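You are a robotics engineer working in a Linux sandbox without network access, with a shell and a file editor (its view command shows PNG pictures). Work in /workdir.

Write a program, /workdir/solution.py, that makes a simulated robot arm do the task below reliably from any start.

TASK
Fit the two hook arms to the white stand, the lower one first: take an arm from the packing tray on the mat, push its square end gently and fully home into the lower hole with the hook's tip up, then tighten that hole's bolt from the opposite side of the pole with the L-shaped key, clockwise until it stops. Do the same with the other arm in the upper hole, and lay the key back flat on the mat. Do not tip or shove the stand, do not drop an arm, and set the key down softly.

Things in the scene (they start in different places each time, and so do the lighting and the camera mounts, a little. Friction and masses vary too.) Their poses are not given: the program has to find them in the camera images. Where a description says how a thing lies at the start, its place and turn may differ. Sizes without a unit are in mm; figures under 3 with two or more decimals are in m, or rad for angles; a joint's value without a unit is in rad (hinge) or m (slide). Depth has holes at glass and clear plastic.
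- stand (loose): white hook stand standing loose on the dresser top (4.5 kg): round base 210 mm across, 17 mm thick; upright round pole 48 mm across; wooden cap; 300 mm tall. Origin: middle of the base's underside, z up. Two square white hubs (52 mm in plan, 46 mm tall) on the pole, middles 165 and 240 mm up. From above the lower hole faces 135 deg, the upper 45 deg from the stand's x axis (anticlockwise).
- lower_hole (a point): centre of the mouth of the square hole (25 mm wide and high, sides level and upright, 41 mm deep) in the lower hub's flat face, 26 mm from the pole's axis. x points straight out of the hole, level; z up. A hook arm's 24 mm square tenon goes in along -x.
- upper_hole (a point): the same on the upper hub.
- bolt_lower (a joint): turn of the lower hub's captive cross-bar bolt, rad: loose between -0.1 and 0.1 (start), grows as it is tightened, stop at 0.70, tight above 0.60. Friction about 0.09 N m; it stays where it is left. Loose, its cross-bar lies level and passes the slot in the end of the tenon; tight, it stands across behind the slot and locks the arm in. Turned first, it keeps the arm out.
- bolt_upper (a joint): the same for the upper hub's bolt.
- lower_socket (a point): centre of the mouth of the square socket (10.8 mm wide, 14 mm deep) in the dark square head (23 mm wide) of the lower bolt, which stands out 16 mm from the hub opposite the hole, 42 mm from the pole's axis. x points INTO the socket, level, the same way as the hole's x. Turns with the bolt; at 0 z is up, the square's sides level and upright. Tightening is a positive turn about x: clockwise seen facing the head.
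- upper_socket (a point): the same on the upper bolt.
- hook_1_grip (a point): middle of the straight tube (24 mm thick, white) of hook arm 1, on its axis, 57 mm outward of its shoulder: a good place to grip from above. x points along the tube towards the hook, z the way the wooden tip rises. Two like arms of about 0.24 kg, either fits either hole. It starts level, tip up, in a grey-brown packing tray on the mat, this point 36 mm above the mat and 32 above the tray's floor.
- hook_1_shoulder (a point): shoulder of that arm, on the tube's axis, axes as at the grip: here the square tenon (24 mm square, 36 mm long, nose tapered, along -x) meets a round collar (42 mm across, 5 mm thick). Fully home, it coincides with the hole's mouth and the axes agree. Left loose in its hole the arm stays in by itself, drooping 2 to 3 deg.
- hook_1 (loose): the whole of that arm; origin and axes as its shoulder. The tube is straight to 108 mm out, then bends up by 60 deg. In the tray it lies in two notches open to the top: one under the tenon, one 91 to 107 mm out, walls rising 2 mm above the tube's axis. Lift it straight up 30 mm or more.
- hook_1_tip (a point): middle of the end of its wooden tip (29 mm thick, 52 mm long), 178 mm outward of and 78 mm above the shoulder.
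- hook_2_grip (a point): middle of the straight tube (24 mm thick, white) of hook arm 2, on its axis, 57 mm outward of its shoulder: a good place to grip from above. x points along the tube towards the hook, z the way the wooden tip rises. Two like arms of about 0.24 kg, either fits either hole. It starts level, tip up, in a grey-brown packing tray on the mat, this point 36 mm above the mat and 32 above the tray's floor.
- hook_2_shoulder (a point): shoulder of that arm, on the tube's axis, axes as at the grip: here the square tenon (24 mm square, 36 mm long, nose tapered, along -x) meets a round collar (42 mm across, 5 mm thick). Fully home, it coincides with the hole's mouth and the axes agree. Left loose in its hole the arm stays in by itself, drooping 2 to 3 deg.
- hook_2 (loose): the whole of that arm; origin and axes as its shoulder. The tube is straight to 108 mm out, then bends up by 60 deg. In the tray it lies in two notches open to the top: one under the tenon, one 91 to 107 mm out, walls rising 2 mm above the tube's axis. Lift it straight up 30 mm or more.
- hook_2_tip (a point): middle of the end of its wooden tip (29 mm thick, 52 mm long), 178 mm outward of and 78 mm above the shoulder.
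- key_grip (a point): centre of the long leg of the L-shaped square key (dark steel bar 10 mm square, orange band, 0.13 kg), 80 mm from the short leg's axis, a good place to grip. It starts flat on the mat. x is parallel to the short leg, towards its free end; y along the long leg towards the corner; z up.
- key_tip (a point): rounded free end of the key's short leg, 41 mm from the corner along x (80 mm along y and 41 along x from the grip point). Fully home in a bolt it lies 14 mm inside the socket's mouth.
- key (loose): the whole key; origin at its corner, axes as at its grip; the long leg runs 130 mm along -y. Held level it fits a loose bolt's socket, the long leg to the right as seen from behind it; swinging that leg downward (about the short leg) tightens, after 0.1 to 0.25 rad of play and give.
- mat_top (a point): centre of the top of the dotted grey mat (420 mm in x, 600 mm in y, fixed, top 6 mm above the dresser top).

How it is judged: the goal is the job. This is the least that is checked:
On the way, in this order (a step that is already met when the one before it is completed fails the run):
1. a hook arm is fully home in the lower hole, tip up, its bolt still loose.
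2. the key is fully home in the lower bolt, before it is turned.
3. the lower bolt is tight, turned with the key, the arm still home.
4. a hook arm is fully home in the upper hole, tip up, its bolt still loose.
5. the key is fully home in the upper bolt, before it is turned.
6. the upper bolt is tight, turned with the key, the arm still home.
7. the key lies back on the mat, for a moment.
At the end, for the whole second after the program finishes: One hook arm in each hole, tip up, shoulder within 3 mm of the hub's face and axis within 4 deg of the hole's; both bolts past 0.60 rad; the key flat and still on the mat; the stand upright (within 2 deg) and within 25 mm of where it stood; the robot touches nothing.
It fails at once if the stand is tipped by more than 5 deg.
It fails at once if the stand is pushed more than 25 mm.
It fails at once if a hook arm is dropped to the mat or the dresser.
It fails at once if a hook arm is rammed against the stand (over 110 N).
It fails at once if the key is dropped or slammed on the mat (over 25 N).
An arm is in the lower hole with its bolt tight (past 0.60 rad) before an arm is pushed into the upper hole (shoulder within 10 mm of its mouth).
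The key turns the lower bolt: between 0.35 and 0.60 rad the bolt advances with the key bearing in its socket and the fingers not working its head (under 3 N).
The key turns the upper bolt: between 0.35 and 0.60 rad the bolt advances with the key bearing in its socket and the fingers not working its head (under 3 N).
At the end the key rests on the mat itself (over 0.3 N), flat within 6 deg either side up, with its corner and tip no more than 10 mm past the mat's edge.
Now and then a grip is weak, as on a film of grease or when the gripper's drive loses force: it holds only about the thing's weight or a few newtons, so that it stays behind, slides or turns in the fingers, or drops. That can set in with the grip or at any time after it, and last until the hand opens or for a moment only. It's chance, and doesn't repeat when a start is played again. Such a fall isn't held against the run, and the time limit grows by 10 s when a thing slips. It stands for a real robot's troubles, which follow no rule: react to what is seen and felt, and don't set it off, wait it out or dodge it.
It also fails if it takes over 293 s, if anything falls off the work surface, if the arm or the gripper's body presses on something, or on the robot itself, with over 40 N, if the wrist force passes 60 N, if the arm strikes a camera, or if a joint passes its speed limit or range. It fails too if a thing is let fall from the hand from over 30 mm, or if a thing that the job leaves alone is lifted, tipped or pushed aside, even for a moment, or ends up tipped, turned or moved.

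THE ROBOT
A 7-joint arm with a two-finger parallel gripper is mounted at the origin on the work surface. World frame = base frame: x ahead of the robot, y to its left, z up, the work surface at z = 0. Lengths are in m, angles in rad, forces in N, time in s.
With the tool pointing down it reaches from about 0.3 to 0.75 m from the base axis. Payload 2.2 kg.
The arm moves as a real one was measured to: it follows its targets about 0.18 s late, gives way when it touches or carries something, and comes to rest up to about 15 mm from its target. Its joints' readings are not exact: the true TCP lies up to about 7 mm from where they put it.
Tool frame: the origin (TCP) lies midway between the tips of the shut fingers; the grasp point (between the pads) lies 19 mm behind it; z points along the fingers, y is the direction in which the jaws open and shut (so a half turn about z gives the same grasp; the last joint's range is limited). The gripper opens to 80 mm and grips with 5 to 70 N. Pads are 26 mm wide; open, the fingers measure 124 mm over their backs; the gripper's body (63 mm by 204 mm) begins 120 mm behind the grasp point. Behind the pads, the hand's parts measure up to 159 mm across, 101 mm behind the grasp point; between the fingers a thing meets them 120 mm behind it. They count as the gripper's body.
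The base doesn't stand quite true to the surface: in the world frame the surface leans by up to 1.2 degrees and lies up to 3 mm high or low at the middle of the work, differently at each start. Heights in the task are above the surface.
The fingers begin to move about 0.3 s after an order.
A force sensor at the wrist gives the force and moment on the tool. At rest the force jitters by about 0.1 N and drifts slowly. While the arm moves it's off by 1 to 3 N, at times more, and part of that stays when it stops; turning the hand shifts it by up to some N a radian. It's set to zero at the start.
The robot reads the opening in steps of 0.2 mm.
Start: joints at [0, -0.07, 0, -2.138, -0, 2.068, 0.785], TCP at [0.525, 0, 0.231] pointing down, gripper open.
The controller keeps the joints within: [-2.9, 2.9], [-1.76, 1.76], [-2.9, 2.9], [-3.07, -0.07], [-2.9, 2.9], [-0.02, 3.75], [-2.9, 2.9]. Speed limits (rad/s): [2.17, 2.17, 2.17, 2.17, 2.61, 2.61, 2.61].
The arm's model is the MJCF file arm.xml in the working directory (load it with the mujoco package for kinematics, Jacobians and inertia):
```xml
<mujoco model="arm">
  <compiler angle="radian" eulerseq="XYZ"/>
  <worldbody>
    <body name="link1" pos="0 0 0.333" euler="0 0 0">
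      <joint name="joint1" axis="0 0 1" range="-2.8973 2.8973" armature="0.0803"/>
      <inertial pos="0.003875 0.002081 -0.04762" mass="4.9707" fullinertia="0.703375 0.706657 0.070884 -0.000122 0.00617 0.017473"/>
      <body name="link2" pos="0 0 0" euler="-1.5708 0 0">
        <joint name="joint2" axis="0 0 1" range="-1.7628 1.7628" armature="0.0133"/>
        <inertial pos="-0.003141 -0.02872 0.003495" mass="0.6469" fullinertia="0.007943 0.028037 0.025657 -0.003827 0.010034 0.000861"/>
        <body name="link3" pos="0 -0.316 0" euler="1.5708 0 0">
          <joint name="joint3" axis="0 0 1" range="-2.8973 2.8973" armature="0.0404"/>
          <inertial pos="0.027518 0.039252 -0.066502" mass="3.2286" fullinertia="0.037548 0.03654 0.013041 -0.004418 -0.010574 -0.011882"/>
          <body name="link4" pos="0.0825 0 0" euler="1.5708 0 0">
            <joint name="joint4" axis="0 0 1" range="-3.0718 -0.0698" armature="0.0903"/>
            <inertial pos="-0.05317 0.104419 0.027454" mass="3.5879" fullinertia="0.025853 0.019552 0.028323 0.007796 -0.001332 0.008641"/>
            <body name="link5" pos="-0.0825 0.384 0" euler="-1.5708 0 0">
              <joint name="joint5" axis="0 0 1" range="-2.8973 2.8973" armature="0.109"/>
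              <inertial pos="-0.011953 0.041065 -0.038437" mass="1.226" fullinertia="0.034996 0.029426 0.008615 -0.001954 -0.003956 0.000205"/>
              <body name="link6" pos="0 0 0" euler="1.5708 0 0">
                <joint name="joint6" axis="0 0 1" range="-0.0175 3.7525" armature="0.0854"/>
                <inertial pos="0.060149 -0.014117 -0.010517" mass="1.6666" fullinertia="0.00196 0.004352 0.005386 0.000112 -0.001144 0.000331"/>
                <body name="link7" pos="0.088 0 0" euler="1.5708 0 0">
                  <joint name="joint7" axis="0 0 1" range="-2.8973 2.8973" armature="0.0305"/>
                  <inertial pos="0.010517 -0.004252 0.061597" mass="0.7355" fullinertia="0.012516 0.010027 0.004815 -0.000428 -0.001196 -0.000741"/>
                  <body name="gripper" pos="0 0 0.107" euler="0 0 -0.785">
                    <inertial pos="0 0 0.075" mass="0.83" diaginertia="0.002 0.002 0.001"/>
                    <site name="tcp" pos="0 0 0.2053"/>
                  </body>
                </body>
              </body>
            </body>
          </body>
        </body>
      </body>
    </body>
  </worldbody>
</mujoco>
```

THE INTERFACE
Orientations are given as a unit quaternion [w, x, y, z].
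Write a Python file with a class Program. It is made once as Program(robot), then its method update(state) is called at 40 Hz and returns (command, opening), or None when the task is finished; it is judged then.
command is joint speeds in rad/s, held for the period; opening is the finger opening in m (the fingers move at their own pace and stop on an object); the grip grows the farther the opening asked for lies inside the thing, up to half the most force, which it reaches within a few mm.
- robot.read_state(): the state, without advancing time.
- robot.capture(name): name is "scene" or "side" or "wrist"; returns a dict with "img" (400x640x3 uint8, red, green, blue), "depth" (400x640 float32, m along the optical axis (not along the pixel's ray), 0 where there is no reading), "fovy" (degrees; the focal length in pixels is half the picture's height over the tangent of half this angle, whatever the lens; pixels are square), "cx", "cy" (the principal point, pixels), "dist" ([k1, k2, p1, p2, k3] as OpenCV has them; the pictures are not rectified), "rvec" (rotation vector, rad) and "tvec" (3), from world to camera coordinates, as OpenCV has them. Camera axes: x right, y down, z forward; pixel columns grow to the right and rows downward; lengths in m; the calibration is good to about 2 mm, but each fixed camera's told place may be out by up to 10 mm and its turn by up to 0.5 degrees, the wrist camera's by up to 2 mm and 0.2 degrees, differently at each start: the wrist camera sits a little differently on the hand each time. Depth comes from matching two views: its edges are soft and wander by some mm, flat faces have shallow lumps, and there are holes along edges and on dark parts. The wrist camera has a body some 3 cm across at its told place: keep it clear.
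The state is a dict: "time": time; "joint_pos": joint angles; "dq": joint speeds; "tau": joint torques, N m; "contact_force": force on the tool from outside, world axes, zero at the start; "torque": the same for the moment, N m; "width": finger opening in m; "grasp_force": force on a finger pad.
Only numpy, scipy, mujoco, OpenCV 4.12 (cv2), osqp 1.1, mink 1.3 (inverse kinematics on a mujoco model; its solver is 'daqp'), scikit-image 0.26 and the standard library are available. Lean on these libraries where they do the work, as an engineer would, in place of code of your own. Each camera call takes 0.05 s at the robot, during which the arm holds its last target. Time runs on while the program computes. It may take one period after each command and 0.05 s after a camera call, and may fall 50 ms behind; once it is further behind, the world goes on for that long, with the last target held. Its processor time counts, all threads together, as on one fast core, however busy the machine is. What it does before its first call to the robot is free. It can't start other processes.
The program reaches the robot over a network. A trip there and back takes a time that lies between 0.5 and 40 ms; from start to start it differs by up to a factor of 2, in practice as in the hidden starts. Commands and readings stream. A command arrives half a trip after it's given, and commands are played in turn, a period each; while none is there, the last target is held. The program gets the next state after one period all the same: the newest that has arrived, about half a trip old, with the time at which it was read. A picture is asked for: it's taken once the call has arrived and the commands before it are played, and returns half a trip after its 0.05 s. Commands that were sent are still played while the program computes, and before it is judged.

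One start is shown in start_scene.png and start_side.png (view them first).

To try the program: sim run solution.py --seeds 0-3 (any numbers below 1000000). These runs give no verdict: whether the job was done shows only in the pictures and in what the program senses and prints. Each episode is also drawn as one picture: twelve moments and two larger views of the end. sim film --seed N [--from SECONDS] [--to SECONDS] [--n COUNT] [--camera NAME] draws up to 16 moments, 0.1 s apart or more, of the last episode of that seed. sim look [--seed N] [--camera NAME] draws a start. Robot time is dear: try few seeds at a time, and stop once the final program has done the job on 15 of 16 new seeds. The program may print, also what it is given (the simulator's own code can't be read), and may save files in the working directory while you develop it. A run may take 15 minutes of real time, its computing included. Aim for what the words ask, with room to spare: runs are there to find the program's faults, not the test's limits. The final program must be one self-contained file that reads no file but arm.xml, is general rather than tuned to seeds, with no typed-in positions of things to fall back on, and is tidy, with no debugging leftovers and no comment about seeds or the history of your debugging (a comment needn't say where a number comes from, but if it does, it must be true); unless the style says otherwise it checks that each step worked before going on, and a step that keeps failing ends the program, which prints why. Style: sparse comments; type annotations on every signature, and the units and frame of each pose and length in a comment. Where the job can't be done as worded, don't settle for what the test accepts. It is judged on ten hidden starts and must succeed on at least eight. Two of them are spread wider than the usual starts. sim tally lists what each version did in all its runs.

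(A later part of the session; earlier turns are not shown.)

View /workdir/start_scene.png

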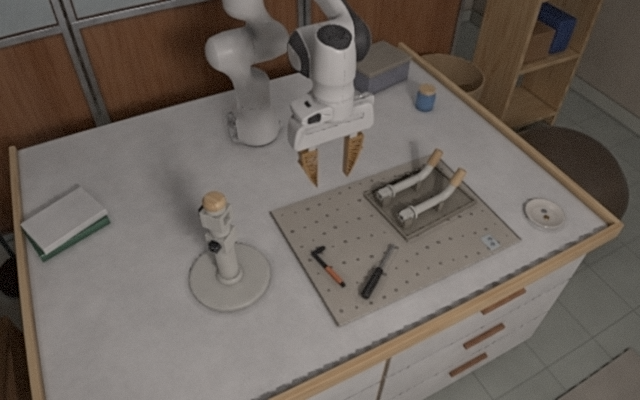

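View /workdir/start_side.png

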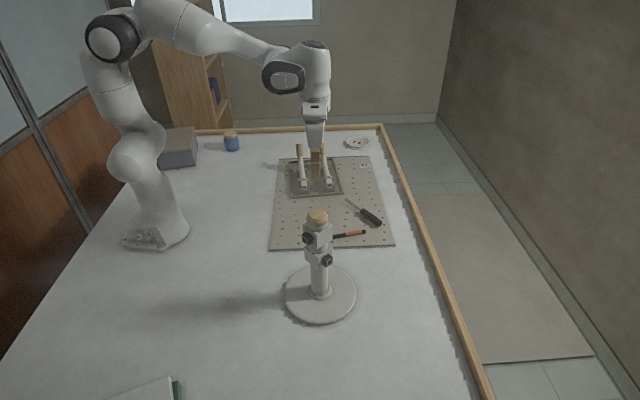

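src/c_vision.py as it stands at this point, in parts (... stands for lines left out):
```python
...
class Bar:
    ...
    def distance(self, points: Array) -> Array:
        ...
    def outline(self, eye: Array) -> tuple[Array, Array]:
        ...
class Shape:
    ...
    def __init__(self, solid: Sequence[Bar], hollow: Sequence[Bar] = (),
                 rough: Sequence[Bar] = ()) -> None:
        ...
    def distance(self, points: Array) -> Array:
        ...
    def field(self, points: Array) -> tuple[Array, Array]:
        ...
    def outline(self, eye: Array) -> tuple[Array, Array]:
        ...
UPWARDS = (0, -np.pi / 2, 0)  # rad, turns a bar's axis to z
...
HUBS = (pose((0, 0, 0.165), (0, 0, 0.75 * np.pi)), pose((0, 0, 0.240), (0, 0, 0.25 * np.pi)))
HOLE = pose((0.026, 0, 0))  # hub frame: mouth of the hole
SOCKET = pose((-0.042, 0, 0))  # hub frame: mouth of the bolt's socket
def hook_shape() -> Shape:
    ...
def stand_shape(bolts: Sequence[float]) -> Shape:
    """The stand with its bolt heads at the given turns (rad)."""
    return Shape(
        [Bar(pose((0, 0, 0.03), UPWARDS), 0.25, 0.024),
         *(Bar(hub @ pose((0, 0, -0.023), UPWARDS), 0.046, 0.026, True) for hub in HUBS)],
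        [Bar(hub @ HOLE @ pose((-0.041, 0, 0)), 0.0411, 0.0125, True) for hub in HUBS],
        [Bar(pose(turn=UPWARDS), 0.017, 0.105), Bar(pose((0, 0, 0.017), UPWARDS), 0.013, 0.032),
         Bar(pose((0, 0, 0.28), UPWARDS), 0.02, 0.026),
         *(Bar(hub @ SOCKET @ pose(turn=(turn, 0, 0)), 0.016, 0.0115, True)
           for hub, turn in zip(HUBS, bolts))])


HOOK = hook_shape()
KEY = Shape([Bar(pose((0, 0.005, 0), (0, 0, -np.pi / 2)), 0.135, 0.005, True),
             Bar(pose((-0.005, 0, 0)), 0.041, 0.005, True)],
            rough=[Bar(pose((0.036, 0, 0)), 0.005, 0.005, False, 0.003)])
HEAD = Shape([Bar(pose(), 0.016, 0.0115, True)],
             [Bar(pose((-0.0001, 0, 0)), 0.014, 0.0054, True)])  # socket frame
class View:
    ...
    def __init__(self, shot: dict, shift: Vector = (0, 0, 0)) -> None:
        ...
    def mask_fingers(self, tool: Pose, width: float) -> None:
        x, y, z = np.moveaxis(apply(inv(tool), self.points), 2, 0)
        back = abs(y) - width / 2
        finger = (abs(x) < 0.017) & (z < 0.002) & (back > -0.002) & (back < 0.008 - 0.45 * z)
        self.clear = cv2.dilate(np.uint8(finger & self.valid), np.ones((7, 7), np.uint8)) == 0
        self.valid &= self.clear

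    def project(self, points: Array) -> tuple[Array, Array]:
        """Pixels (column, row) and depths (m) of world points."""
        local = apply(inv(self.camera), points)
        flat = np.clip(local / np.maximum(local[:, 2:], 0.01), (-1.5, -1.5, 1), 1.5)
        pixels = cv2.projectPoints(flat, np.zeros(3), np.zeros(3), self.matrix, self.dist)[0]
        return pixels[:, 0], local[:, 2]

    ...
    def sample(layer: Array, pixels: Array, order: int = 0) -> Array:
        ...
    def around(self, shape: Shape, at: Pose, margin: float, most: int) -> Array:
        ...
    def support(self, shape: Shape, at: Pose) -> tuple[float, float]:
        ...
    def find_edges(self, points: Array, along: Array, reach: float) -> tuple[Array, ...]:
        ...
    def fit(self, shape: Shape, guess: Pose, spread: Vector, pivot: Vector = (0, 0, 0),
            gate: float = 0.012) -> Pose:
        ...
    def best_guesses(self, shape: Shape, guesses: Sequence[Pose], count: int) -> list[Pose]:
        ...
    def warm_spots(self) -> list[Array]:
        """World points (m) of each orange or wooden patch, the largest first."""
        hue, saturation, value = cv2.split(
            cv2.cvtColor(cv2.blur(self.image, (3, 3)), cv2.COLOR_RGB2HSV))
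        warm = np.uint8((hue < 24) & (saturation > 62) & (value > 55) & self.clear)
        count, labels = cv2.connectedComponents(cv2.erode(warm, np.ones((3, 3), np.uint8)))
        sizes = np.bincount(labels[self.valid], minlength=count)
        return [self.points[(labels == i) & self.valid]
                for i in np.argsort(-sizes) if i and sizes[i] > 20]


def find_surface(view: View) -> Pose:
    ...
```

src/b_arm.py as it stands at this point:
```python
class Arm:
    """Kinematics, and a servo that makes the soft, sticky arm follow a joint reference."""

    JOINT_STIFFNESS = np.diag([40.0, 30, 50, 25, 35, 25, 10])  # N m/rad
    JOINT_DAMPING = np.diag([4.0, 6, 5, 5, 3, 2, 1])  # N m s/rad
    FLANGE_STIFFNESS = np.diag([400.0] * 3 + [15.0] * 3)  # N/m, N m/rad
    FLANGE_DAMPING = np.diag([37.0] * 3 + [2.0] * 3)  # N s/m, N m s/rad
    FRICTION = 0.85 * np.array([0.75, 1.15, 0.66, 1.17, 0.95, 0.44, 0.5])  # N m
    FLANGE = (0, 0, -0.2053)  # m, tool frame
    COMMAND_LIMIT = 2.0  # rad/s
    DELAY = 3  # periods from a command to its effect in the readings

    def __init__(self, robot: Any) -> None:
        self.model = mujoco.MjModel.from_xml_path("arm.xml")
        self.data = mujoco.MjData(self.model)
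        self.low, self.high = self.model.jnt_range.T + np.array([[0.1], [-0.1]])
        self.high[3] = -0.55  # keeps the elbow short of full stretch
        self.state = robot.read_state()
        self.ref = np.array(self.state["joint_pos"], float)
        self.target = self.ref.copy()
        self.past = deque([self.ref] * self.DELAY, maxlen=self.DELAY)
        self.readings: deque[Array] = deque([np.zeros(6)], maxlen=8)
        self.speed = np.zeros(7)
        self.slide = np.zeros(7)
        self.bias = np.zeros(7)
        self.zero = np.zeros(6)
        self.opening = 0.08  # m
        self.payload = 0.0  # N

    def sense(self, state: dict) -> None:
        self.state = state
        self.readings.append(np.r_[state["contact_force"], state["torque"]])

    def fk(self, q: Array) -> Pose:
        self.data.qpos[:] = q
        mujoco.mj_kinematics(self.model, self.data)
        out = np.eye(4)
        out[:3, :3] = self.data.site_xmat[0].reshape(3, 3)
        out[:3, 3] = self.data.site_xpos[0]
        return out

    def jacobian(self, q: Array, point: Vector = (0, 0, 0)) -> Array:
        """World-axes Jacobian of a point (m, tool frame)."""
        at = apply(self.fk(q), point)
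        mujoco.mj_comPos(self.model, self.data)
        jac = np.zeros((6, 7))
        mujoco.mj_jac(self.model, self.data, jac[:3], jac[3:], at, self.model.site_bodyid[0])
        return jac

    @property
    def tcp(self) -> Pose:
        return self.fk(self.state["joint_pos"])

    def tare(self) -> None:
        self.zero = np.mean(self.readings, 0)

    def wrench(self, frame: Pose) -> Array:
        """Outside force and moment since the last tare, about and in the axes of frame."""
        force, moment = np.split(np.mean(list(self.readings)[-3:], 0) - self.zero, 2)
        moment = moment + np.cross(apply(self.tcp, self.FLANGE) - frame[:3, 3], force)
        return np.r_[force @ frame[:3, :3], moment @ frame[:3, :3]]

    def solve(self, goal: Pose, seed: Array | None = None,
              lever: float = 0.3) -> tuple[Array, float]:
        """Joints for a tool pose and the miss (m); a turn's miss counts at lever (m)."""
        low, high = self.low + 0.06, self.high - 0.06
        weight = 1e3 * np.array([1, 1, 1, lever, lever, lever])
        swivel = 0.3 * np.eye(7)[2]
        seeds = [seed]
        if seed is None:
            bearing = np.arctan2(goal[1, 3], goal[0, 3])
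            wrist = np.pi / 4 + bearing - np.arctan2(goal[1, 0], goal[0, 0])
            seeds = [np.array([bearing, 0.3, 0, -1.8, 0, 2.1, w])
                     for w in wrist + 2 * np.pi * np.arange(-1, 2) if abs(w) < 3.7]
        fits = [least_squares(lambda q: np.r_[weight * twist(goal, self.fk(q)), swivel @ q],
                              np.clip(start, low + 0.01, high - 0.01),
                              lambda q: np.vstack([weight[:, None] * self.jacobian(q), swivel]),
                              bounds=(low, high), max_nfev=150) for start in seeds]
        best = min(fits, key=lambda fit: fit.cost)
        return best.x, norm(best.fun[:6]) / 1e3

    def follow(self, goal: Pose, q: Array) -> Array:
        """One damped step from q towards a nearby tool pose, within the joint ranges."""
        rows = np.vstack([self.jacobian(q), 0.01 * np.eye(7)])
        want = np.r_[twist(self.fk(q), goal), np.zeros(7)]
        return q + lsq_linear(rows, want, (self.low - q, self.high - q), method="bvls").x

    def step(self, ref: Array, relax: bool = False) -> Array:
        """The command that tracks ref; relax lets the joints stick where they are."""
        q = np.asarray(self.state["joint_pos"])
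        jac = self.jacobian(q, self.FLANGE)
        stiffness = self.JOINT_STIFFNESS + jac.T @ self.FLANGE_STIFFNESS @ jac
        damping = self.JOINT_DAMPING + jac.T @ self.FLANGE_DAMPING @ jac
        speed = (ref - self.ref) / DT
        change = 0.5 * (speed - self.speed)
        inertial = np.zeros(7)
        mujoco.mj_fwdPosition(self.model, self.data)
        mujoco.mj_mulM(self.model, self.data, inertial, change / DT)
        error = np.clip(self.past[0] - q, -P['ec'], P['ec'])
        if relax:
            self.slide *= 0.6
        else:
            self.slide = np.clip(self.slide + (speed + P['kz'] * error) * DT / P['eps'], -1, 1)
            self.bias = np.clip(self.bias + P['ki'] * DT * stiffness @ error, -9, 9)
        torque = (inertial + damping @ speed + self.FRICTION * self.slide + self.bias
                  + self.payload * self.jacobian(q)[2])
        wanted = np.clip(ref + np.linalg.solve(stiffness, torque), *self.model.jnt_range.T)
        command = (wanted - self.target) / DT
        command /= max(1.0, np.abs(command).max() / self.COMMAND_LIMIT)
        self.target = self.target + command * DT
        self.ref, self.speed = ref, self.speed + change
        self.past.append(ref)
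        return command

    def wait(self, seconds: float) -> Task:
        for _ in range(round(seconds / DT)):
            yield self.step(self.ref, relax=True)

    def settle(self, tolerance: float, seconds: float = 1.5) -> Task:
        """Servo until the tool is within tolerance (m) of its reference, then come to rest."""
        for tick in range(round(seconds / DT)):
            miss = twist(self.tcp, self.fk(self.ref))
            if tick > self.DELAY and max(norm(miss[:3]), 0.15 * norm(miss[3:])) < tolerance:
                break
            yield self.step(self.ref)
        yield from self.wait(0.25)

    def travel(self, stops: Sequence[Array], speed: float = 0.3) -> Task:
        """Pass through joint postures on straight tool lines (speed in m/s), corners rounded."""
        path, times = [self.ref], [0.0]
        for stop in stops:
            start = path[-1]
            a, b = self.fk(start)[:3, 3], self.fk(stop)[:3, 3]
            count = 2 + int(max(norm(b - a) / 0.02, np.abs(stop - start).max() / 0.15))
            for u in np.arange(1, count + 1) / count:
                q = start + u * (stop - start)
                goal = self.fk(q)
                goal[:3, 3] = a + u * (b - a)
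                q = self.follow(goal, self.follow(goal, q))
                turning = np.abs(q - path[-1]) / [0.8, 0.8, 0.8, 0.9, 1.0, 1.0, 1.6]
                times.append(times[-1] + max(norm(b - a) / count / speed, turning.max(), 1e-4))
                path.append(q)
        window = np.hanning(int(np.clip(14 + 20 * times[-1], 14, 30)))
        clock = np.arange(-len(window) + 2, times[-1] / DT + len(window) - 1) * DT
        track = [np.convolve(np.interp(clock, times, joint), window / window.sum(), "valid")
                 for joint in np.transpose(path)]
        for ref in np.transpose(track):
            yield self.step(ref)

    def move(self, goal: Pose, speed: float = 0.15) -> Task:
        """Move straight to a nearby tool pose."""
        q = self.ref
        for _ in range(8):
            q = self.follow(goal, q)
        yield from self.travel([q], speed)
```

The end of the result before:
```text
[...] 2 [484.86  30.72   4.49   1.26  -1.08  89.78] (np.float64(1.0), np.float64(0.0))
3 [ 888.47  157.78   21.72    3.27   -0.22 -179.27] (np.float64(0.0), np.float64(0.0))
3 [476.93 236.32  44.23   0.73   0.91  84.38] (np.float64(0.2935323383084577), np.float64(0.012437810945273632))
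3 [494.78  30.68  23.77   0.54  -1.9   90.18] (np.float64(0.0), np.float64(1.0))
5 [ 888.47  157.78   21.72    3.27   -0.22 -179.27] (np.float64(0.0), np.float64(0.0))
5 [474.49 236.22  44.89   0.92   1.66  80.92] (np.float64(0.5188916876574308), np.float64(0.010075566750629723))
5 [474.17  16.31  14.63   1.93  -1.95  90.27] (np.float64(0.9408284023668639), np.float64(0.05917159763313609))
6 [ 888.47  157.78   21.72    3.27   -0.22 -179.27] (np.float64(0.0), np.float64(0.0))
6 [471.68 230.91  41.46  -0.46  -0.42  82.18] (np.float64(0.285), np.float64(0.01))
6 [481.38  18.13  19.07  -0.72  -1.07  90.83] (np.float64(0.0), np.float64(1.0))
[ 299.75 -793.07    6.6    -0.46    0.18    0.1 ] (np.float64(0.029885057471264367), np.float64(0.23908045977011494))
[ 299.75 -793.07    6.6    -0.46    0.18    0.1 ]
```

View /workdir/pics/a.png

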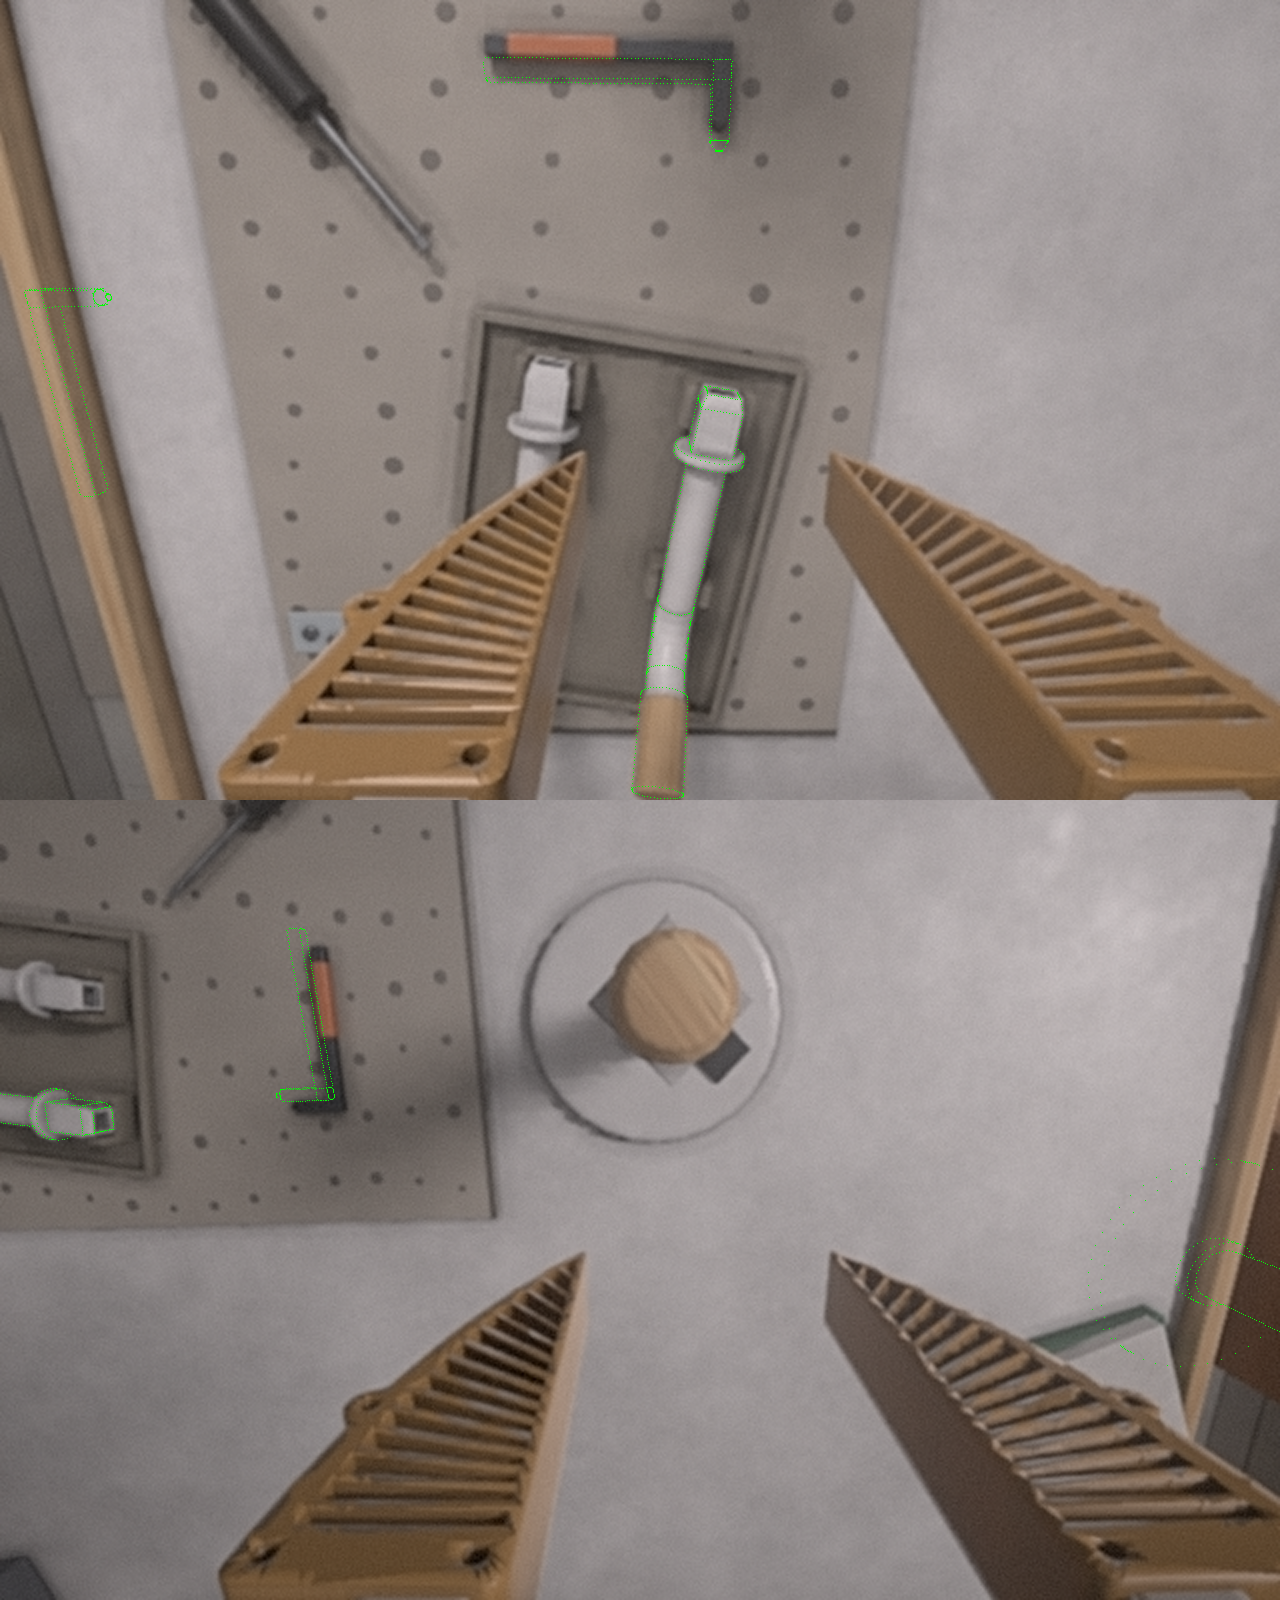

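```bash
cd /workdir; python - <<'E'
s=open('src/c_vision.py').read()
s=s.replace('''    def project(self''','''    def mask_floor(self, near: Pose) -> Pose:
        """Leave out the level face that lies about or under near; returns near put onto it."""
        local = apply(inv(near), self.points)
        patch = local[self.valid & (norm(local[..., :2]) < 0.09) & (abs(local[..., 2]) < 0.04)]
        if len(patch) < 200:
            return near
        rows, heights = np.c_[patch[::5, :2], np.ones(len(patch[::5]))], patch[::5, 2]
        counts, levels = np.histogram(heights, np.arange(-0.04, 0.04, 0.002))
        plane = least_squares(lambda p: (rows @ p - heights) / 0.001,
                              (0, 0, levels[counts.argmax()] + 0.001), loss="arctan").x
        self.valid = self.valid & (local[..., 2] - local[..., :2] @ plane[:2] > plane[2] + 0.007)
        return near @ pose((0, 0, plane[2]), (plane[1], -plane[0], 0))

    def project(self''')
s=s.replace('''        return [self.points[(labels == i) & self.valid]
                for i in np.argsort(-sizes) if i and sizes[i] > 20]''','''        patches = [self.points[(labels == i) & self.valid]
                   for i in np.argsort(-sizes) if i and sizes[i] > 20]
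        return [np.median(patch, 0) for patch in patches
                if norm(np.subtract(*np.percentile(patch, (90, 10), 0))) < 0.075]''')
s=s.replace("World points (m) of each orange or wooden patch","World middle (m) of each small orange or wooden patch")
s=s.replace("UPWARDS), 0.02, 0.026)","UPWARDS), 0.02, 0.027)")
open('src/c_vision.py','w').write(s)
E
cat > src/d_task.py <<'E'
CLEAR = 0.355  # m, world height at which the fingers and their load pass over the stand
DOWN = pose(turn=(np.pi, 0, 0))  # turns a frame with z up into a tool frame
# Hook frame: the hand leans away from the stand, so that its camera sees tenon and hole.
HOOK_GRASP = (pose((0.060, 0, 0), (0, 0.48, 0)) @ pose(turn=(0, 0, np.pi)) @ DOWN
              @ pose((0, 0, 0.019)))
HOOK_NOSE = pose((-0.036, 0, 0), (0, 0, np.pi))  # hook frame, x the way it is pushed
KEY_TIP = pose((0.041, 0, 0))  # key frame, x the way it is pushed
KEY_GRIP = np.array([0, -0.072, 0])  # m, key frame
SOCKET_DEPTH = 0.014  # m
HOOK_WEIGHT, KEY_WEIGHT = 2.35, 1.28  # N
RESTING = (0.02, 0.02, 0.02, 0.01, 0.01, 0.2)  # m and rad, spread of a thing that lies level


def key_grasp(lean: float) -> Pose:
    """Tool pose in the key's frame, the hand leaning (rad) over the corner."""
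    return (pose(KEY_GRIP + (0, 0, 0.013 * np.sin(lean) - 0.004), (-lean, 0, 0))
            @ pose(turn=(0, 0, np.pi / 2)) @ DOWN)


def raised(a: Pose, height: float) -> Pose:
    """The pose a, height (m) higher."""
    return pose((0, 0, height)) @ a


class Program:
    def __init__(self, robot: Any) -> None:
        self.robot = robot
        self.arm = Arm(robot)
        self.home = self.arm.tcp
        self.camera_shift = np.zeros(3)  # m, camera frame
        self.mount = np.eye(4)  # wrist camera in the tool frame
        self.surface = np.eye(4)
        self.stand = np.eye(4)
        self.held = np.eye(4)  # the gripped thing in the tool frame
        self.bolts = [0.0, 0.0]  # rad
        self.job = self.run()

    def update(self, state: dict) -> tuple[Array, float] | None:
        self.arm.sense(state)
        try:
            return next(self.job), self.arm.opening
        except StopIteration:
            self.say("done")
        except Failure as failure:
            self.say(f"giving up: {failure}")
        return None

    def say(self, message: str) -> None:
        print(f"{self.arm.state['time']:6.1f} s  {message}")

    def run(self) -> Task:
        self.calibrate()
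        yield from self.arm.travel([self.posture(pose((0, 0.1, 0.125)) @ self.home)])
        yield from self.arm.wait(0.2)
        hooks, keys = self.find_hooks(self.look()), self.find_keys(self.look())
        self.say(f"{len(hooks)} {len(keys)}")
        key = keys[0]
        yield from self.find_stand()
        for hub in range(2):
            yield from self.pick_hook(hooks[hub])
            yield from self.insert_hook(hub)
            key = yield from self.pick_key(key, (0.0, 0.35)[hub])
            yield from self.insert_key(hub)
            yield from self.turn_key(hub)
            yield from self.withdraw_key(hub)
            yield from self.lay_key(key)

    def look(self) -> View:
        view = View(self.robot.capture("wrist"), self.camera_shift)
        view.mask_fingers(self.tool_in(view), self.arm.state["width"])
        return view

    def tool_in(self, view: View) -> Pose:
        return view.camera @ inv(self.mount)

    def calibrate(self) -> None:
        """Centre the wrist camera on the open fingers' inner faces and find the dresser top."""
        view, tool = View(self.robot.capture("wrist")), self.arm.tcp
        x, y, z = apply(inv(tool), view.points[view.valid]).T
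        pads = (abs(x) < 0.007) & (abs(z + 0.04) < 0.03)
        middle = np.mean([np.median(y[pads & (abs(y - side * self.arm.state["width"]) < 0.008)])
                          for side in (0.5, -0.5)])
        self.camera_shift = -middle * tool[:3, 1] @ view.camera[:3, :3]
        self.mount = inv(tool) @ view.camera @ pose(self.camera_shift)
        self.surface = find_surface(view)

    def level_at(self, point: Array, yaw: float = 0.0) -> Pose:
        """A frame parallel to the dresser top at a world point (m), turned by yaw (rad)."""
        return self.surface @ pose(apply(inv(self.surface), point), (0, 0, yaw))

    def height(self, point: Array) -> float:
        return apply(inv(self.surface), point)[2]

    def find_hooks(self, view: View) -> list[Pose]:
        found = []
        for spot in view.warm_spots():
            if 0.07 < self.height(spot) < 0.14:
                guesses = [self.level_at(spot, yaw) @ pose((-0.16, 0, -0.066))
                           for yaw in np.arange(0, 2 * np.pi, 0.06)]
                hook = view.fit(HOOK, view.best_guesses(HOOK, guesses, 1)[0], RESTING, gate=0.02)
                confirmed, through = view.support(HOOK, hook)
                if confirmed > 0.5 and through < 0.12:
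                    found.append(hook)
        return found

    def find_keys(self, view: View) -> list[Pose]:
        found = []
        for spot in view.warm_spots():
            if 0 < self.height(spot) < 0.04:
                floor = view.mask_floor(self.level_at(spot))
                guesses = [floor @ pose((0, 0, 0.005), (0, 0, yaw)) @ pose((0, 0.086, 0))
                           for yaw in np.arange(0, 2 * np.pi, 0.05)]
                key = view.fit(KEY, view.best_guesses(KEY, guesses, 1)[0], RESTING, KEY_GRIP)
                confirmed, through = view.support(KEY, key)
                if confirmed > 0.6 and through < 0.15:
                    found.append(key)
        return found

    def find_stand(self) -> Task:
        for name in ("side", "scene"):
            caps = [spot for spot in View(self.robot.capture(name)).warm_spots()
                    if abs(self.height(spot) - 0.295) < 0.03 and 0.3 < norm(spot[:2]) < 0.8
                    and spot[0] > 0]
            if caps:
                break
        else:
            raise Failure("the stand is not in sight")
        above = self.home.copy()
        above[:3, 3] = *(caps[0] - above[:3, :3] @ self.mount[:3, 3])[:2], CLEAR
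        yield from self.arm.travel([self.posture(above)])
        yield from self.arm.wait(0.25)
        view, shape = self.look(), stand_shape(self.bolts)
        cap = min(view.warm_spots() or caps, key=lambda spot: norm(spot - caps[0]))
        local = apply(inv(self.level_at(cap)), view.points[view.valid])
        head = local[(abs(local[:, 2] + 0.048) < 0.005)
                     & (abs(norm(local[:, :2]) - 0.038) < 0.006)]
        if len(head) < 30:
            raise Failure("the upper bolt's head is not in sight")
        x, y, _ = np.median(head, 0)
        guess = self.level_at(cap, np.arctan2(y, x) + 0.75 * np.pi) @ pose((0, 0, -0.3))
        self.stand = view.fit(shape, guess, RESTING, (0, 0, 0.26))

    def hub(self, index: int) -> Pose:
        return self.stand @ HUBS[index]

    def refit_stand(self, view: View, hub: int) -> None:
        self.stand = view.fit(stand_shape(self.bolts), self.stand,
                              (0.005, 0.005, 0.005, 0.005, 0.005, 0.02), HUBS[hub][:3, 3])

    def refit_held(self, view: View, shape: Shape) -> None:
        tool = self.tool_in(view)
        spread = (0.005, 0.002, 0.005, 0.03, 0.1, 0.01) if shape is HOOK else (0.002, 0.005, 0.003, 0.1, 0.02, 0.02)
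        seen = view.fit(shape, tool @ self.held, spread, inv(self.held)[:3, 3], 0.008)
        self.say(f"held moved {fmt(inv(tool @ self.held) @ seen)} {np.round(view.support(shape, seen), 2)}")
        self.held = inv(tool) @ seen

    def posture(self, goal: Pose, seed: Array | None = None) -> Array:
        q, miss = self.arm.solve(goal, seed)
        if miss > 0.012:
            raise Failure("a pose is out of the arm's reach")
        return q

    def above(self, q: Array, height: float) -> Array:
        """The posture q with the tool at least at a world height (m), leaning if it must."""
        tool = self.arm.fk(q)
        return self.arm.solve(raised(tool, max(0.0, height - tool[2, 3])), q, 0.03)[0]

    def transfer(self, goal: Pose, height: float = CLEAR) -> Task:
        """Rise to a world height (m), cross over and come down to the tool pose goal."""
        q = self.posture(goal)
        yield from self.arm.travel([self.above(self.arm.ref, height), self.above(q, height), q])

    def fingers(self, opening: float) -> Task:
        self.arm.opening = opening
        yield from self.arm.wait(0.45)
        for _ in range(20):
            width = self.arm.state["width"]
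            yield from self.arm.wait(0.1)
            if abs(self.arm.state["width"] - width) < 0.0003:
                break

    def press(self, tip: Pose, distance: float, force: float, speed: float,
              give: float = 0.002) -> Task:
        """Push along the x axis of tip (tool frame) until distance (m) is covered or force (N)
        is met, yielding sideways by give (m/s per N). Returns the distance covered (m)."""
        arm = self.arm
        start, goal = arm.tcp @ tip, arm.fk(arm.ref)
        recent: deque[float] = deque(maxlen=14)
        for tick in range(round((distance / speed + 5) / DT)):
            frame = arm.tcp @ tip
            load, covered = arm.wrench(frame), offset(start, frame)[0]
            if -load[0] > 0.7 * force:
                recent.append(covered)
            else:
                recent.clear()
            if covered > distance or (len(recent) == recent.maxlen and np.ptp(recent) < 3e-4):
                break
            forward = speed * min(1.0, tick / 8) * np.clip(1.5 + 1.5 * load[0] / force, -1, 1)
            sideways = give * (load[1:3] - np.clip(load[1:3], -0.8, 0.8))
            velocity = np.r_[forward, np.clip(sideways, -0.008, 0.008)]
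            goal = pose(frame[:3, :3] @ velocity * DT) @ goal
            yield arm.step(arm.follow(goal, arm.ref))
        self.say(f"press {fmt(inv(start) @ frame)} {load}")
        return covered

    def unload(self) -> Task:
        """Let go of the force that the servo has built up against a contact."""
        arm = self.arm
        excess = arm.jacobian(arm.ref).T @ arm.wrench(pose(arm.tcp[:3, 3]))
        start, rest = arm.ref, np.array(arm.state["joint_pos"])
        change = excess + arm.stiffness @ (start - rest)
        for u in np.arange(1, 9) / 8:
            arm.bias = arm.bias + change / 8
            arm.ref = start + u * (rest - start)
            yield arm.step(arm.ref, relax=True)
        yield from arm.wait(0.15)

    def pick_hook(self, hook: Pose) -> Task:
        arm = self.arm
        arm.opening = 0.055
        yield from self.transfer(raised(hook @ HOOK_GRASP, 0.06), arm.tcp[2, 3])
        yield from arm.settle(0.003)
        hook = self.look().fit(HOOK, hook, RESTING, (0.05, 0, 0))
        yield from arm.move(hook @ HOOK_GRASP, 0.08)
        yield from arm.settle(0.0008)
        view = self.look()
        hook = view.fit(HOOK, hook, RESTING, (0.05, 0, 0), 0.005)
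        arm.tare()
        yield from self.fingers(0.0)
        self.held = inv(arm.tcp) @ hook
        arm.payload = HOOK_WEIGHT
        yield from arm.move(raised(arm.fk(arm.ref), 0.04), 0.05)
        yield from arm.wait(0.25)
        self.say(f"lifted {arm.state['width']} {arm.state['grasp_force']} {arm.wrench(arm.tcp @ self.held)}")
        self.refit_held(self.look(), HOOK)

    def line_up(self, shape: Shape, hub: int, place: Pose) -> Task:
        """Bring the held thing to place (hub frame), seeing both in one picture."""
        for _ in range(4):
            yield from self.arm.settle(0.0006)
            view = self.look()
            self.refit_held(view, shape)
            self.refit_stand(view, hub)
            miss = offset(self.hub(hub) @ place, self.tool_in(view) @ self.held)
            self.say(f"miss {miss * 1e3}")
            if abs(miss[0]) < 0.003 and norm(miss[1:3]) < 0.0009 and norm(miss[3:]) < 0.015:
                return
            yield from self.arm.move(self.hub(hub) @ place @ inv(self.held), 0.06)

    def insert_hook(self, hub: int) -> Task:
        arm = self.arm
        yield from self.transfer(self.hub(hub) @ HOLE @ pose((0.066, 0, 0)) @ inv(self.held),
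                                 (0.17, 0.30)[hub])
        yield from self.line_up(HOOK, hub, HOLE @ pose((0.044, 0, 0)))
        arm.tare()
        yield from self.press(self.held @ HOOK_NOSE, 0.05, 9.0, 0.016)
        yield from self.unload()
        view = self.look()
        self.refit_held(view, HOOK)
        self.refit_stand(view, hub)
        self.say(f"home {fmt(inv(self.hub(hub) @ HOLE) @ arm.tcp @ self.held)} {arm.wrench(self.hub(hub) @ HOLE)}")
        if offset(self.hub(hub) @ HOLE, arm.tcp @ self.held)[0] > 0.003:
            raise Failure("not home")
        arm.payload = 0.0
        yield from self.fingers(0.055)
        yield from arm.move(arm.fk(arm.ref) @ pose((0, 0, -0.05)))
        yield from arm.wait(0.2)
        view = self.look()
        self.refit_stand(view, hub)
        hole = self.hub(hub) @ HOLE
        self.say(f"left {fmt(inv(hole) @ view.fit(HOOK, hole, (0.005, 0.001, 0.001, 0.02, 0.05, 0.02), gate=0.006))}")

    def pick_key(self, key: Pose, lean: float) -> Task:
        arm, grasp = self.arm, key_grasp(lean)
        arm.opening = 0.04
        yield from self.transfer(raised(key @ grasp, 0.05), 0.31)
        yield from arm.settle(0.003)
        view = self.look()
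        view.mask_floor(key @ pose(KEY_GRIP))
        key = view.fit(KEY, key, RESTING, KEY_GRIP, 0.02)
        yield from arm.move(raised(key @ grasp, 0.004), 0.08)
        yield from arm.settle(0.001)
        arm.tare()
        yield from self.press(inv(grasp) @ pose(KEY_GRIP, (0, np.pi / 2, 0)), 0.012, 2.5, 0.006, 0)
        yield from self.unload()
        yield from arm.move(raised(arm.tcp, 0.0008))
        yield from self.fingers(0.0)
        self.held = inv(arm.tcp) @ key
        arm.payload = KEY_WEIGHT
        yield from arm.move(raised(arm.fk(arm.ref), 0.025), 0.05)
        yield from arm.wait(0.25)
        self.say(f"lifted {arm.state['width']} {arm.state['grasp_force']} {arm.wrench(arm.tcp @ self.held)}")
        self.refit_held(self.look(), KEY)
        self.say(f"grasp {fmt(grasp @ self.held)}")
        return key

    def bolt_turn(self, view: View, hub: int, guesses: Vector) -> float:
        socket = self.hub(hub) @ SOCKET
        guess = view.best_guesses(HEAD, [socket @ pose(turn=(a, 0, 0)) for a in guesses], 1)[0]
        head = view.fit(HEAD, guess, (0.001, 0.001, 0.001, 0.2, 0.002, 0.002), gate=0.003)
        self.say(f"head {fmt(inv(socket) @ head)}")
        return offset(socket, head)[3]

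    def insert_key(self, hub: int) -> Task:
        arm = self.arm
        yield from self.transfer(self.hub(hub) @ SOCKET @ pose((-0.066, 0, 0)) @ inv(self.held))
        yield from arm.wait(0.25)
        view = self.look()
        self.refit_stand(view, hub)
        self.bolts[hub] = self.bolt_turn(view, hub, [0.0])
        yield from self.line_up(KEY, hub, SOCKET @ pose((-0.047, 0, 0), (self.bolts[hub], 0, 0)))
        arm.tare()
        yield from self.press(self.held @ KEY_TIP, 0.026, 7.0, 0.01)
        yield from self.unload()
        view = self.look()
        self.refit_held(view, KEY)
        self.refit_stand(view, hub)
        socket = self.hub(hub) @ SOCKET
        self.say(f"home {fmt(inv(socket) @ arm.tcp @ self.held @ KEY_TIP)} {arm.wrench(socket)}")
        if offset(socket, arm.tcp @ self.held @ KEY_TIP)[0] < 0.011:
            raise Failure("not home")

    def turn_key(self, hub: int) -> Task:
        arm = self.arm
        key = arm.fk(arm.ref) @ self.held
        grip = pose(KEY_GRIP)
        hand = inv(self.held @ grip)

        def tool_at(turn: float, share: float, shift: Vector = (0, 0, 0)) -> Pose:
            return (key @ pose(turn=(turn, 0, 0)) @ grip @ pose(shift, ((share - 1) * turn, 0, 0))
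                    @ hand)

        for share in np.arange(1.0, 0.15, -0.1):
            if arm.solve(tool_at(0.95, share), arm.ref)[1] < 0.001:
                break
        turn, shift = 0.0, np.zeros(3)
        for tick in range(400):
            frame = key @ pose(turn=(turn, 0, 0))
            load = arm.wrench(frame)
            if tick % 8 == 0:
                self.say(f"{share:.1f} {turn:.2f} {load} {shift * 1e3} {arm.state['width']:.4f}")
            if -load[3] > 0.7 or turn > 1.1:
                break
            turn += DT * 0.25 * min(1.0, tick / 10)
            shift[:2] += DT * 0.001 * (load[:2] + (2, 0) - np.clip(load[:2] + (2, 0), -1, 1))
            yield arm.step(arm.follow(tool_at(turn, share, shift), arm.ref))
        yield from self.unload()
        view = self.look()
        self.held = inv(tool_at(turn, share)) @ frame
        self.refit_held(view, KEY)
        self.refit_stand(view, hub)
        self.say(f"turned {fmt(inv(self.hub(hub) @ SOCKET) @ arm.tcp @ self.held @ KEY_TIP)} {arm.wrench(frame)}")
        self.bolts[hub] = self.bolt_turn(view, hub, np.arange(0, 0.8, 0.1))
        yield from arm.move(arm.fk(arm.ref) @ self.held @ pose(turn=(-0.06, 0, 0)) @ inv(self.held))

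    def withdraw_key(self, hub: int) -> Task:
        yield from self.press(self.held @ KEY_TIP @ pose(turn=(0, 0, np.pi)), 0.032, 8.0, 0.02)
        yield from self.arm.wait(0.3)
        view = self.look()
        self.refit_held(view, KEY)
        self.refit_stand(view, hub)
        self.bolts[hub] = self.bolt_turn(view, hub, np.arange(0, 0.8, 0.1))

    def lay_key(self, key: Pose) -> Task:
        arm = self.arm
        yield from self.transfer(raised(key, 0.035) @ inv(self.held))
        yield from arm.wait(0.25)
        self.refit_held(self.look(), KEY)
        yield from arm.move(raised(key, 0.005) @ inv(self.held), 0.06)
        yield from arm.settle(0.001)
        arm.tare()
        yield from self.press(self.held @ pose(KEY_GRIP, (0, np.pi / 2, 0)), 0.015, 3.0, 0.006, 0)
        yield from self.unload()
        arm.payload = 0.0
        yield from self.fingers(0.04)
        yield from arm.move(raised(arm.fk(arm.ref), 0.15))
E
sed -i 's/        self.bias = np.zeros(7)/&\n        self.stiffness = self.JOINT_STIFFNESS/; s/^        stiffness = self.JOINT/        stiffness = self.stiffness = self.JOINT/' src/b_arm.py
cat > dev/wrap.py <<'E'


import pickle
np.set_printoptions(precision=2,suppress=True,linewidth=200)
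def fmt(X):
    t=twist(np.eye(4),X); return np.r_[t[:3]*1e3,np.degrees(t[3:])].round(1)
_P=Program; LOG=dict(st=[],shots=[],fits=[],say=[])
_vi=View.__init__; _vf=View.fit
def vi(s,shot,shift=(0,0,0)):
    _vi(s,shot,shift); s.n=len(LOG['shots']); LOG['shots'].append((dict(shot,depth=(shot['depth']*1e4).clip(0,65535).astype('u2')),shift,LOG['st'][-1][0] if LOG['st'] else None))
def vf(s,shape,guess,*a,**k):
    X=_vf(s,shape,guess,*a,**k); LOG['fits'].append((s.n,'HOOK' if shape is HOOK else 'KEY' if shape is KEY else 'HEAD' if shape is HEAD else list(LOG['p'].bolts),guess,a,k,X)); return X
View.__init__=vi; View.fit=vf
class Program(_P):
    def say(s,m):
        LOG['say'].append(f"{s.arm.state['time']:6.1f} [{len(LOG['shots'])-1}] {m}")
    def update(s,st):
        LOG['p']=s
        try: r=super().update(st)
        except Exception:
            import traceback; s.say(traceback.format_exc()); r=None
        LOG['st'].append((st,s.arm.ref,s.arm.target,s.arm.bias,s.arm.zero,s.arm.opening))
        if r is None or (st['time']>290 and len(LOG['st'])%100==0):
            s.dump()
        return r
    def dump(s):
        n=int(abs([c for c,_,_ in LOG['shots'] if c['fovy']<65][0]['tvec'][0])*1e7)
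        pickle.dump({k:v for k,v in LOG.items() if k!='p'}|dict(mount=s.mount),open(f'data/run_{n}.pkl','wb')); open(f'data/run_{n}.txt','w').write('\n'.join(LOG['say'])+'\n'); print('ID',n)
E
cat > dev/go.sh <<'E'
#!/bin/bash
cd /workdir; cat src/*.py > solution.py; cat solution.py dev/wrap.py > dev/run.py
sim run dev/run.py --seeds $1 > data/out.txt 2>&1
python - "$2" <<'P'
import re,os,sys
for l in open('data/out.txt'):
    m=re.match(r'seed (\d+)',l)
    if m: s=m[1]
    m=re.search(r'ID (\d+)',l)
    if m:
        if os.path.exists(f'data/run_{m[1]}.pkl'):
            for e in('pkl','txt'): os.rename(f'data/run_{m[1]}.{e}',f'data/s{s}.{e}')
            print(''.join(x for x in open(f'data/s{s}.txt') if not sys.argv[1] or not re.search(sys.argv[1],x)),end='')
    else: print(l,end='')
P
E
chmod +x dev/go.sh
sed -i 's/^        LOG\[.say.\].append(\(.*\))$/&; LIVE.write(LOG["say"][-1]+"\\n"); LIVE.flush()/; s/^_P=Program;/import time as _t; LIVE=open(f"data\/live_{_t.time_ns()}.txt","w")\n&/' dev/wrap.py
time dev/go.sh 1
```

```text
seed 1: ran (139.69 s, 1.84 s of it while the program computed)
  peaks (forces smoothed over 0.04 s; joint_speed as a share of its limit): {'wrist_N': 9.83, 'joint_speed': 0.62}
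  printed:
   1.4 [2] 2 1
  14.5 [6] lifted 0.019855 35.000039488077164 [ 0.33  0.14 -2.71 -0.03  0.12  0.02]
  14.5 [7] held moved [-0.  -1.2  0.1 -1.2  0.2  0.2] [0.45 0.  ]
  19.9 [8] held moved [-0.   0.2  0.1 -0.5 -0.1 -0.3] [0.45 0.  ]
  19.9 [8] miss [ 16.26  13.68  -1.24  -8.75   3.32 -30.67]
  22.2 [9] held moved [-0.  -0.4 -0.   0.3  0.   0.2] [0.45 0.  ]
  22.2 [9] miss [ 0.02 -1.22  0.04  4.43 -0.2   2.1 ]
  23.0 [10] held moved [ 0.1 -0.   0.1 -0.  -0.1 -0. ] [0.46 0.  ]
  23.0 [10] miss [ 0.37 -0.04  0.15 -0.62 -1.54 -0.49]
  27.1 [10] press [48.2 -0.2 -2.3 -0.   0.4  0.1] [-9.2  -0.35  3.17 -0.02  0.96 -0.04]
  27.4 [11] held moved [ 3.5  0.1  1.  -0.6  1.9 -0.2] [0.32 0.  ]
  27.4 [11] home [ 0.5 -0.8 -0.7 -0.4  1.3 -0.4] [ 2.37 -0.07  1.44 -0.05 -0.18  0.  ]
  29.5 [12] left [ 1.4 -0.4 -0.5  0.5  2.7  0.1]
  39.0 [13] press [ 5.8  0.9 -0.  -0.   0.   0.1] [-2.98  0.94  0.03  0.01  0.09  0.17]
  41.8 [13] lifted 0.0056430000000000004 34.99457359313965 [ 0.2   0.13 -1.41  0.04  0.05  0.01]
  41.8 [14] held moved [ 0.9  0.3 -6.  -3.8  0.4  0.7] [0.57 0.05]
  41.8 [14] grasp [ 0.9 -0.3 -4.3 -3.8  0.4  0.7]
  48.0 [15] head [ 0.2 -0.1 -0.2  5.2 -0.   0. ]
  49.8 [16] held moved [-1.2 -0.2 -0.2 -0.  -0.3 -0.2] [0.6  0.01]
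  49.8 [16] miss [-17.54  -5.69   4.32 -95.53  -5.87  -6.14]
  51.0 [17] held moved [ 0.2 -0.1 -0.  -0.2 -0.1 -0.3] [0.58 0.02]
  51.0 [17] miss [-0.02  1.15  0.23 -5.2   0.38 -9.91]
  52.2 [18] held moved [-0.   0.   0.   0.1  0.3  0.1] [0.57 0.02]
  52.2 [18] miss [ 0.27 -0.22  0.23  3.77  6.67 -3.68]
  55.6 [18] press [26.1 -2.   0.4 -0.2  0.4  0.2] [-4.52 -2.52  0.15 -0.15  0.44  0.07]
  56.0 [19] held moved [ 1.4 -1.5  2.5  3.9 -6.1 -3.6] [0.46 0.06]
  56.0 [19] home [19.1 -6.8  6.5  8.9 -4.8 -4.2] [-1.17  1.4  -0.21  0.25  0.14  0.05]
  56.0 [19] 0.8 0.00 [-1.29  1.27 -0.31  0.25  0.17  0.03] [0. 0. 0.] 0.0056
  56.3 [19] 0.8 0.02 [-1.54  0.91 -0.08  0.12  0.03  0.01] [0.   0.06 0.  ] 0.0056
  56.5 [19] 0.8 0.07 [-1.6   1.67  0.49  0.02 -0.02  0.01] [0.01 0.15 0.  ] 0.0056
  56.7 [19] 0.8 0.12 [-1.21  1.14  0.45 -0.03  0.05  0.04] [0.01 0.27 0.  ] 0.0056
  56.9 [19] 0.8 0.17 [-0.91  1.02  1.51 -0.13  0.14  0.06] [0.01 0.28 0.  ] 0.0056
  57.1 [19] 0.8 0.22 [-1.49  1.14  1.66 -0.28  0.05  0.04] [0.01 0.32 0.  ] 0.0056
  57.3 [19] 0.8 0.27 [-0.65  0.18  1.18 -0.18  0.27  0.07] [0.02 0.34 0.  ] 0.0056
  57.5 [19] 0.8 0.32 [-1.17  1.16  2.53 -0.58  0.17  0.06] [0.04 0.34 0.  ] 0.0056
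  57.7 [19] 0.8 0.37 [-1.55  0.68  2.55 -0.56  0.14  0.04] [0.04 0.36 0.  ] 0.0056
  57.9 [19] 0.8 0.42 [-1.98  0.65  3.27 -0.68  0.12  0.02] [0.04 0.36 0.  ] 0.0056
  58.3 [20] held moved [ 2.1  1.2 -5.8 -5.3 -5.9 -2.1] [0.49 0.04]
  58.3 [20] turned [ 19.3  -8.7   5.7  28.2 -10.1  -7.1] [-0.69  0.7   1.51 -0.59  0.1   0.07]
  58.3 [20] head [ 0.2 -0.2 -0.2 19.2  0.   0. ]
  60.8 [20] press [32.5  1.  -3.8  0.7  0.3 -0. ] [-0.61 -0.14  0.44  0.63 -0.05  0.15]
  61.1 [21] held moved [-4.  -0.3 -2.9 -3.8  9.5  6.1] [0.59 0.  ]
  61.1 [21] head [ 0.2 -0.  -0.3 18.  -0.   0. ]
  67.3 [22] held moved [ 0.1 -0.1  0.4  0.6  2.3  1.3] [0.57 0.05]
  71.9 [22] press [ 6.2 -0.5 -0.1  0.4  0.  -0.1] [-3.37  0.3   0.11 -0.    0.05  0.18]
  82.5 [24] lifted 0.019855 34.99896213412285 [ 0.03  0.06 -2.39 -0.02  0.06  0.01]
  82.5 [25] held moved [ 0.1 -0.5 -0.  -0.5  0.1  0.2] [0.46 0.  ]
  90.0 [26] held moved [ 0.1 -0.4 -0.2  0.9 -0.1  0.1] [0.46 0.  ]
  90.0 [26] miss [ 19.55   2.16  -2.16  10.57  -3.11 -19.4 ]
  92.4 [27] held moved [-0.1  0.1  0.1 -0.6  0.  -0.1] [0.46 0.  ]
  92.4 [27] miss [  0.03   0.01   0.08 -12.12   1.49   2.21]
  96.5 [27] press [44.8  0.5 -1.4  0.3  0.9  0.3] [-9.14  1.21  0.07  0.09  0.87 -0.18]
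  96.8 [28] held moved [-0.2  0.6  1.  -0.5  0.9 -0.5] [0.35 0.  ]
  96.8 [28] home [ 0.1 -0.4  0.3 -1.5 -0.1  0. ] [-0.14  0.77  0.59  0.11  0.03 -0.05]
  98.9 [29] left [ 1.5 -0.2 -0.3 -0.5  2.8 -0.1]
 109.9 [30] press [ 8.7  0.8 -0.2  0.3 -0.2  0. ] [-2.78  1.18 -0.35  0.   -0.    0.09]
 112.8 [30] lifted 0.0050160000000000005 34.9947626888752 [ 0.1  -0.32 -1.28  0.16  0.02 -0.01]
 112.8 [31] held moved [-0.   0.5 -1.5 -0.3 -0.2  1. ] [0.57 0.02]
 112.8 [31] grasp [-0.2  0.8  3.  -0.2 -0.1  1.1]
 116.6 [32] head [-0.1 -0.1  0.   2.2  0.   0. ]
 118.0 [33] held moved [-0.5  0.1 -0.3 -0.5 -0.5 -0.1] [0.57 0.01]
 118.0 [33] miss [-15.68  -2.66   0.98 -45.53 -14.13  12.11]
 119.7 [34] held moved [ 0.  -0.  -0.1 -0.3 -0.1 -0.1] [0.57 0.01]
 119.7 [34] miss [-0.7   0.5  -0.39 -5.58 -3.34 -4.1 ]
 123.0 [34] press [26.1 -1.9  0.4 -0.2  0.2  0.1] [-3.43 -1.8   0.14 -0.08  0.32 -0.06]
 123.3 [35] held moved [-2.   0.6  0.7  1.1 -8.7  3.5] [0.54 0.05]
 123.3 [35] home [16.4  1.1  7.1  2.7 -8.7  3.1] [-1.86  0.36  0.07  0.06  0.21 -0.04]
 123.3 [35] 0.8 0.00 [-1.81  0.47  0.33  0.07  0.2  -0.05] [0. 0. 0.] 0.0050
 123.6 [35] 0.8 0.02 [-1.74  0.17  0.63 -0.01  0.17 -0.06] [0. 0. 0.] 0.0050
 123.8 [35] 0.8 0.07 [-0.34  0.34 -0.16  0.1   0.12 -0.03] [0.02 0.   0.  ] 0.0050
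 124.0 [35] 0.8 0.12 [-0.68  0.46  0.89 -0.07  0.14 -0.03] [0.11 0.   0.  ] 0.0050
 124.2 [35] 0.8 0.17 [-0.49  0.17  1.33 -0.11  0.18 -0.03] [0.15 0.   0.  ] 0.0050
 124.4 [35] 0.8 0.22 [-1.19  0.62  2.01 -0.31  0.09 -0.01] [0.18 0.   0.  ] 0.0050
 124.6 [35] 0.8 0.27 [-1.18  0.83  1.8  -0.5   0.18 -0.02] [0.19 0.   0.  ] 0.0050
 124.8 [35] 0.8 0.32 [-1.27  0.64  2.61 -0.6   0.22 -0.03] [0.19 0.02 0.  ] 0.0050
 125.3 [36] held moved [-0.4 -0.6 -4.3 -4.  -3.8  1.3] [0.55 0.04]
 125.3 [36] turned [ 13.5   0.3   8.1  18.5 -11.7   5. ] [-1.52  0.53  1.61 -0.64  0.15  0.  ]
 125.3 [36] head [-0.6 -0.1  0.3  9.3 -0.   0. ]
 127.7 [36] press [32.   0.5 -1.3  1.3 -0.1 -0.3] [-0.43  0.14  0.18  0.41 -0.08  0.09]
 128.0 [37] held moved [ 2.1 -0.5 -2.  -1.6 10.3 -3.8] [0.58 0.01]
 128.0 [37] head [-0.2 -0.2 -0.2  9.9 -0.   0. ]
 131.9 [38] held moved [ 0.5 -0.   0.5  0.8  2.3 -0.3] [0.56 0.03]
 135.2 [38] press [ 6.   0.8 -0.1  0.1  0.2  0. ] [-3.24  1.45 -0.31  0.01 -0.    0.06]
 138.2 [38] done
seed 1 drawn, picture: /workdir/pics/film_16_1.png
1 run

real	2m59.714s
user	0m0.057s
sys	0m0.021s
```

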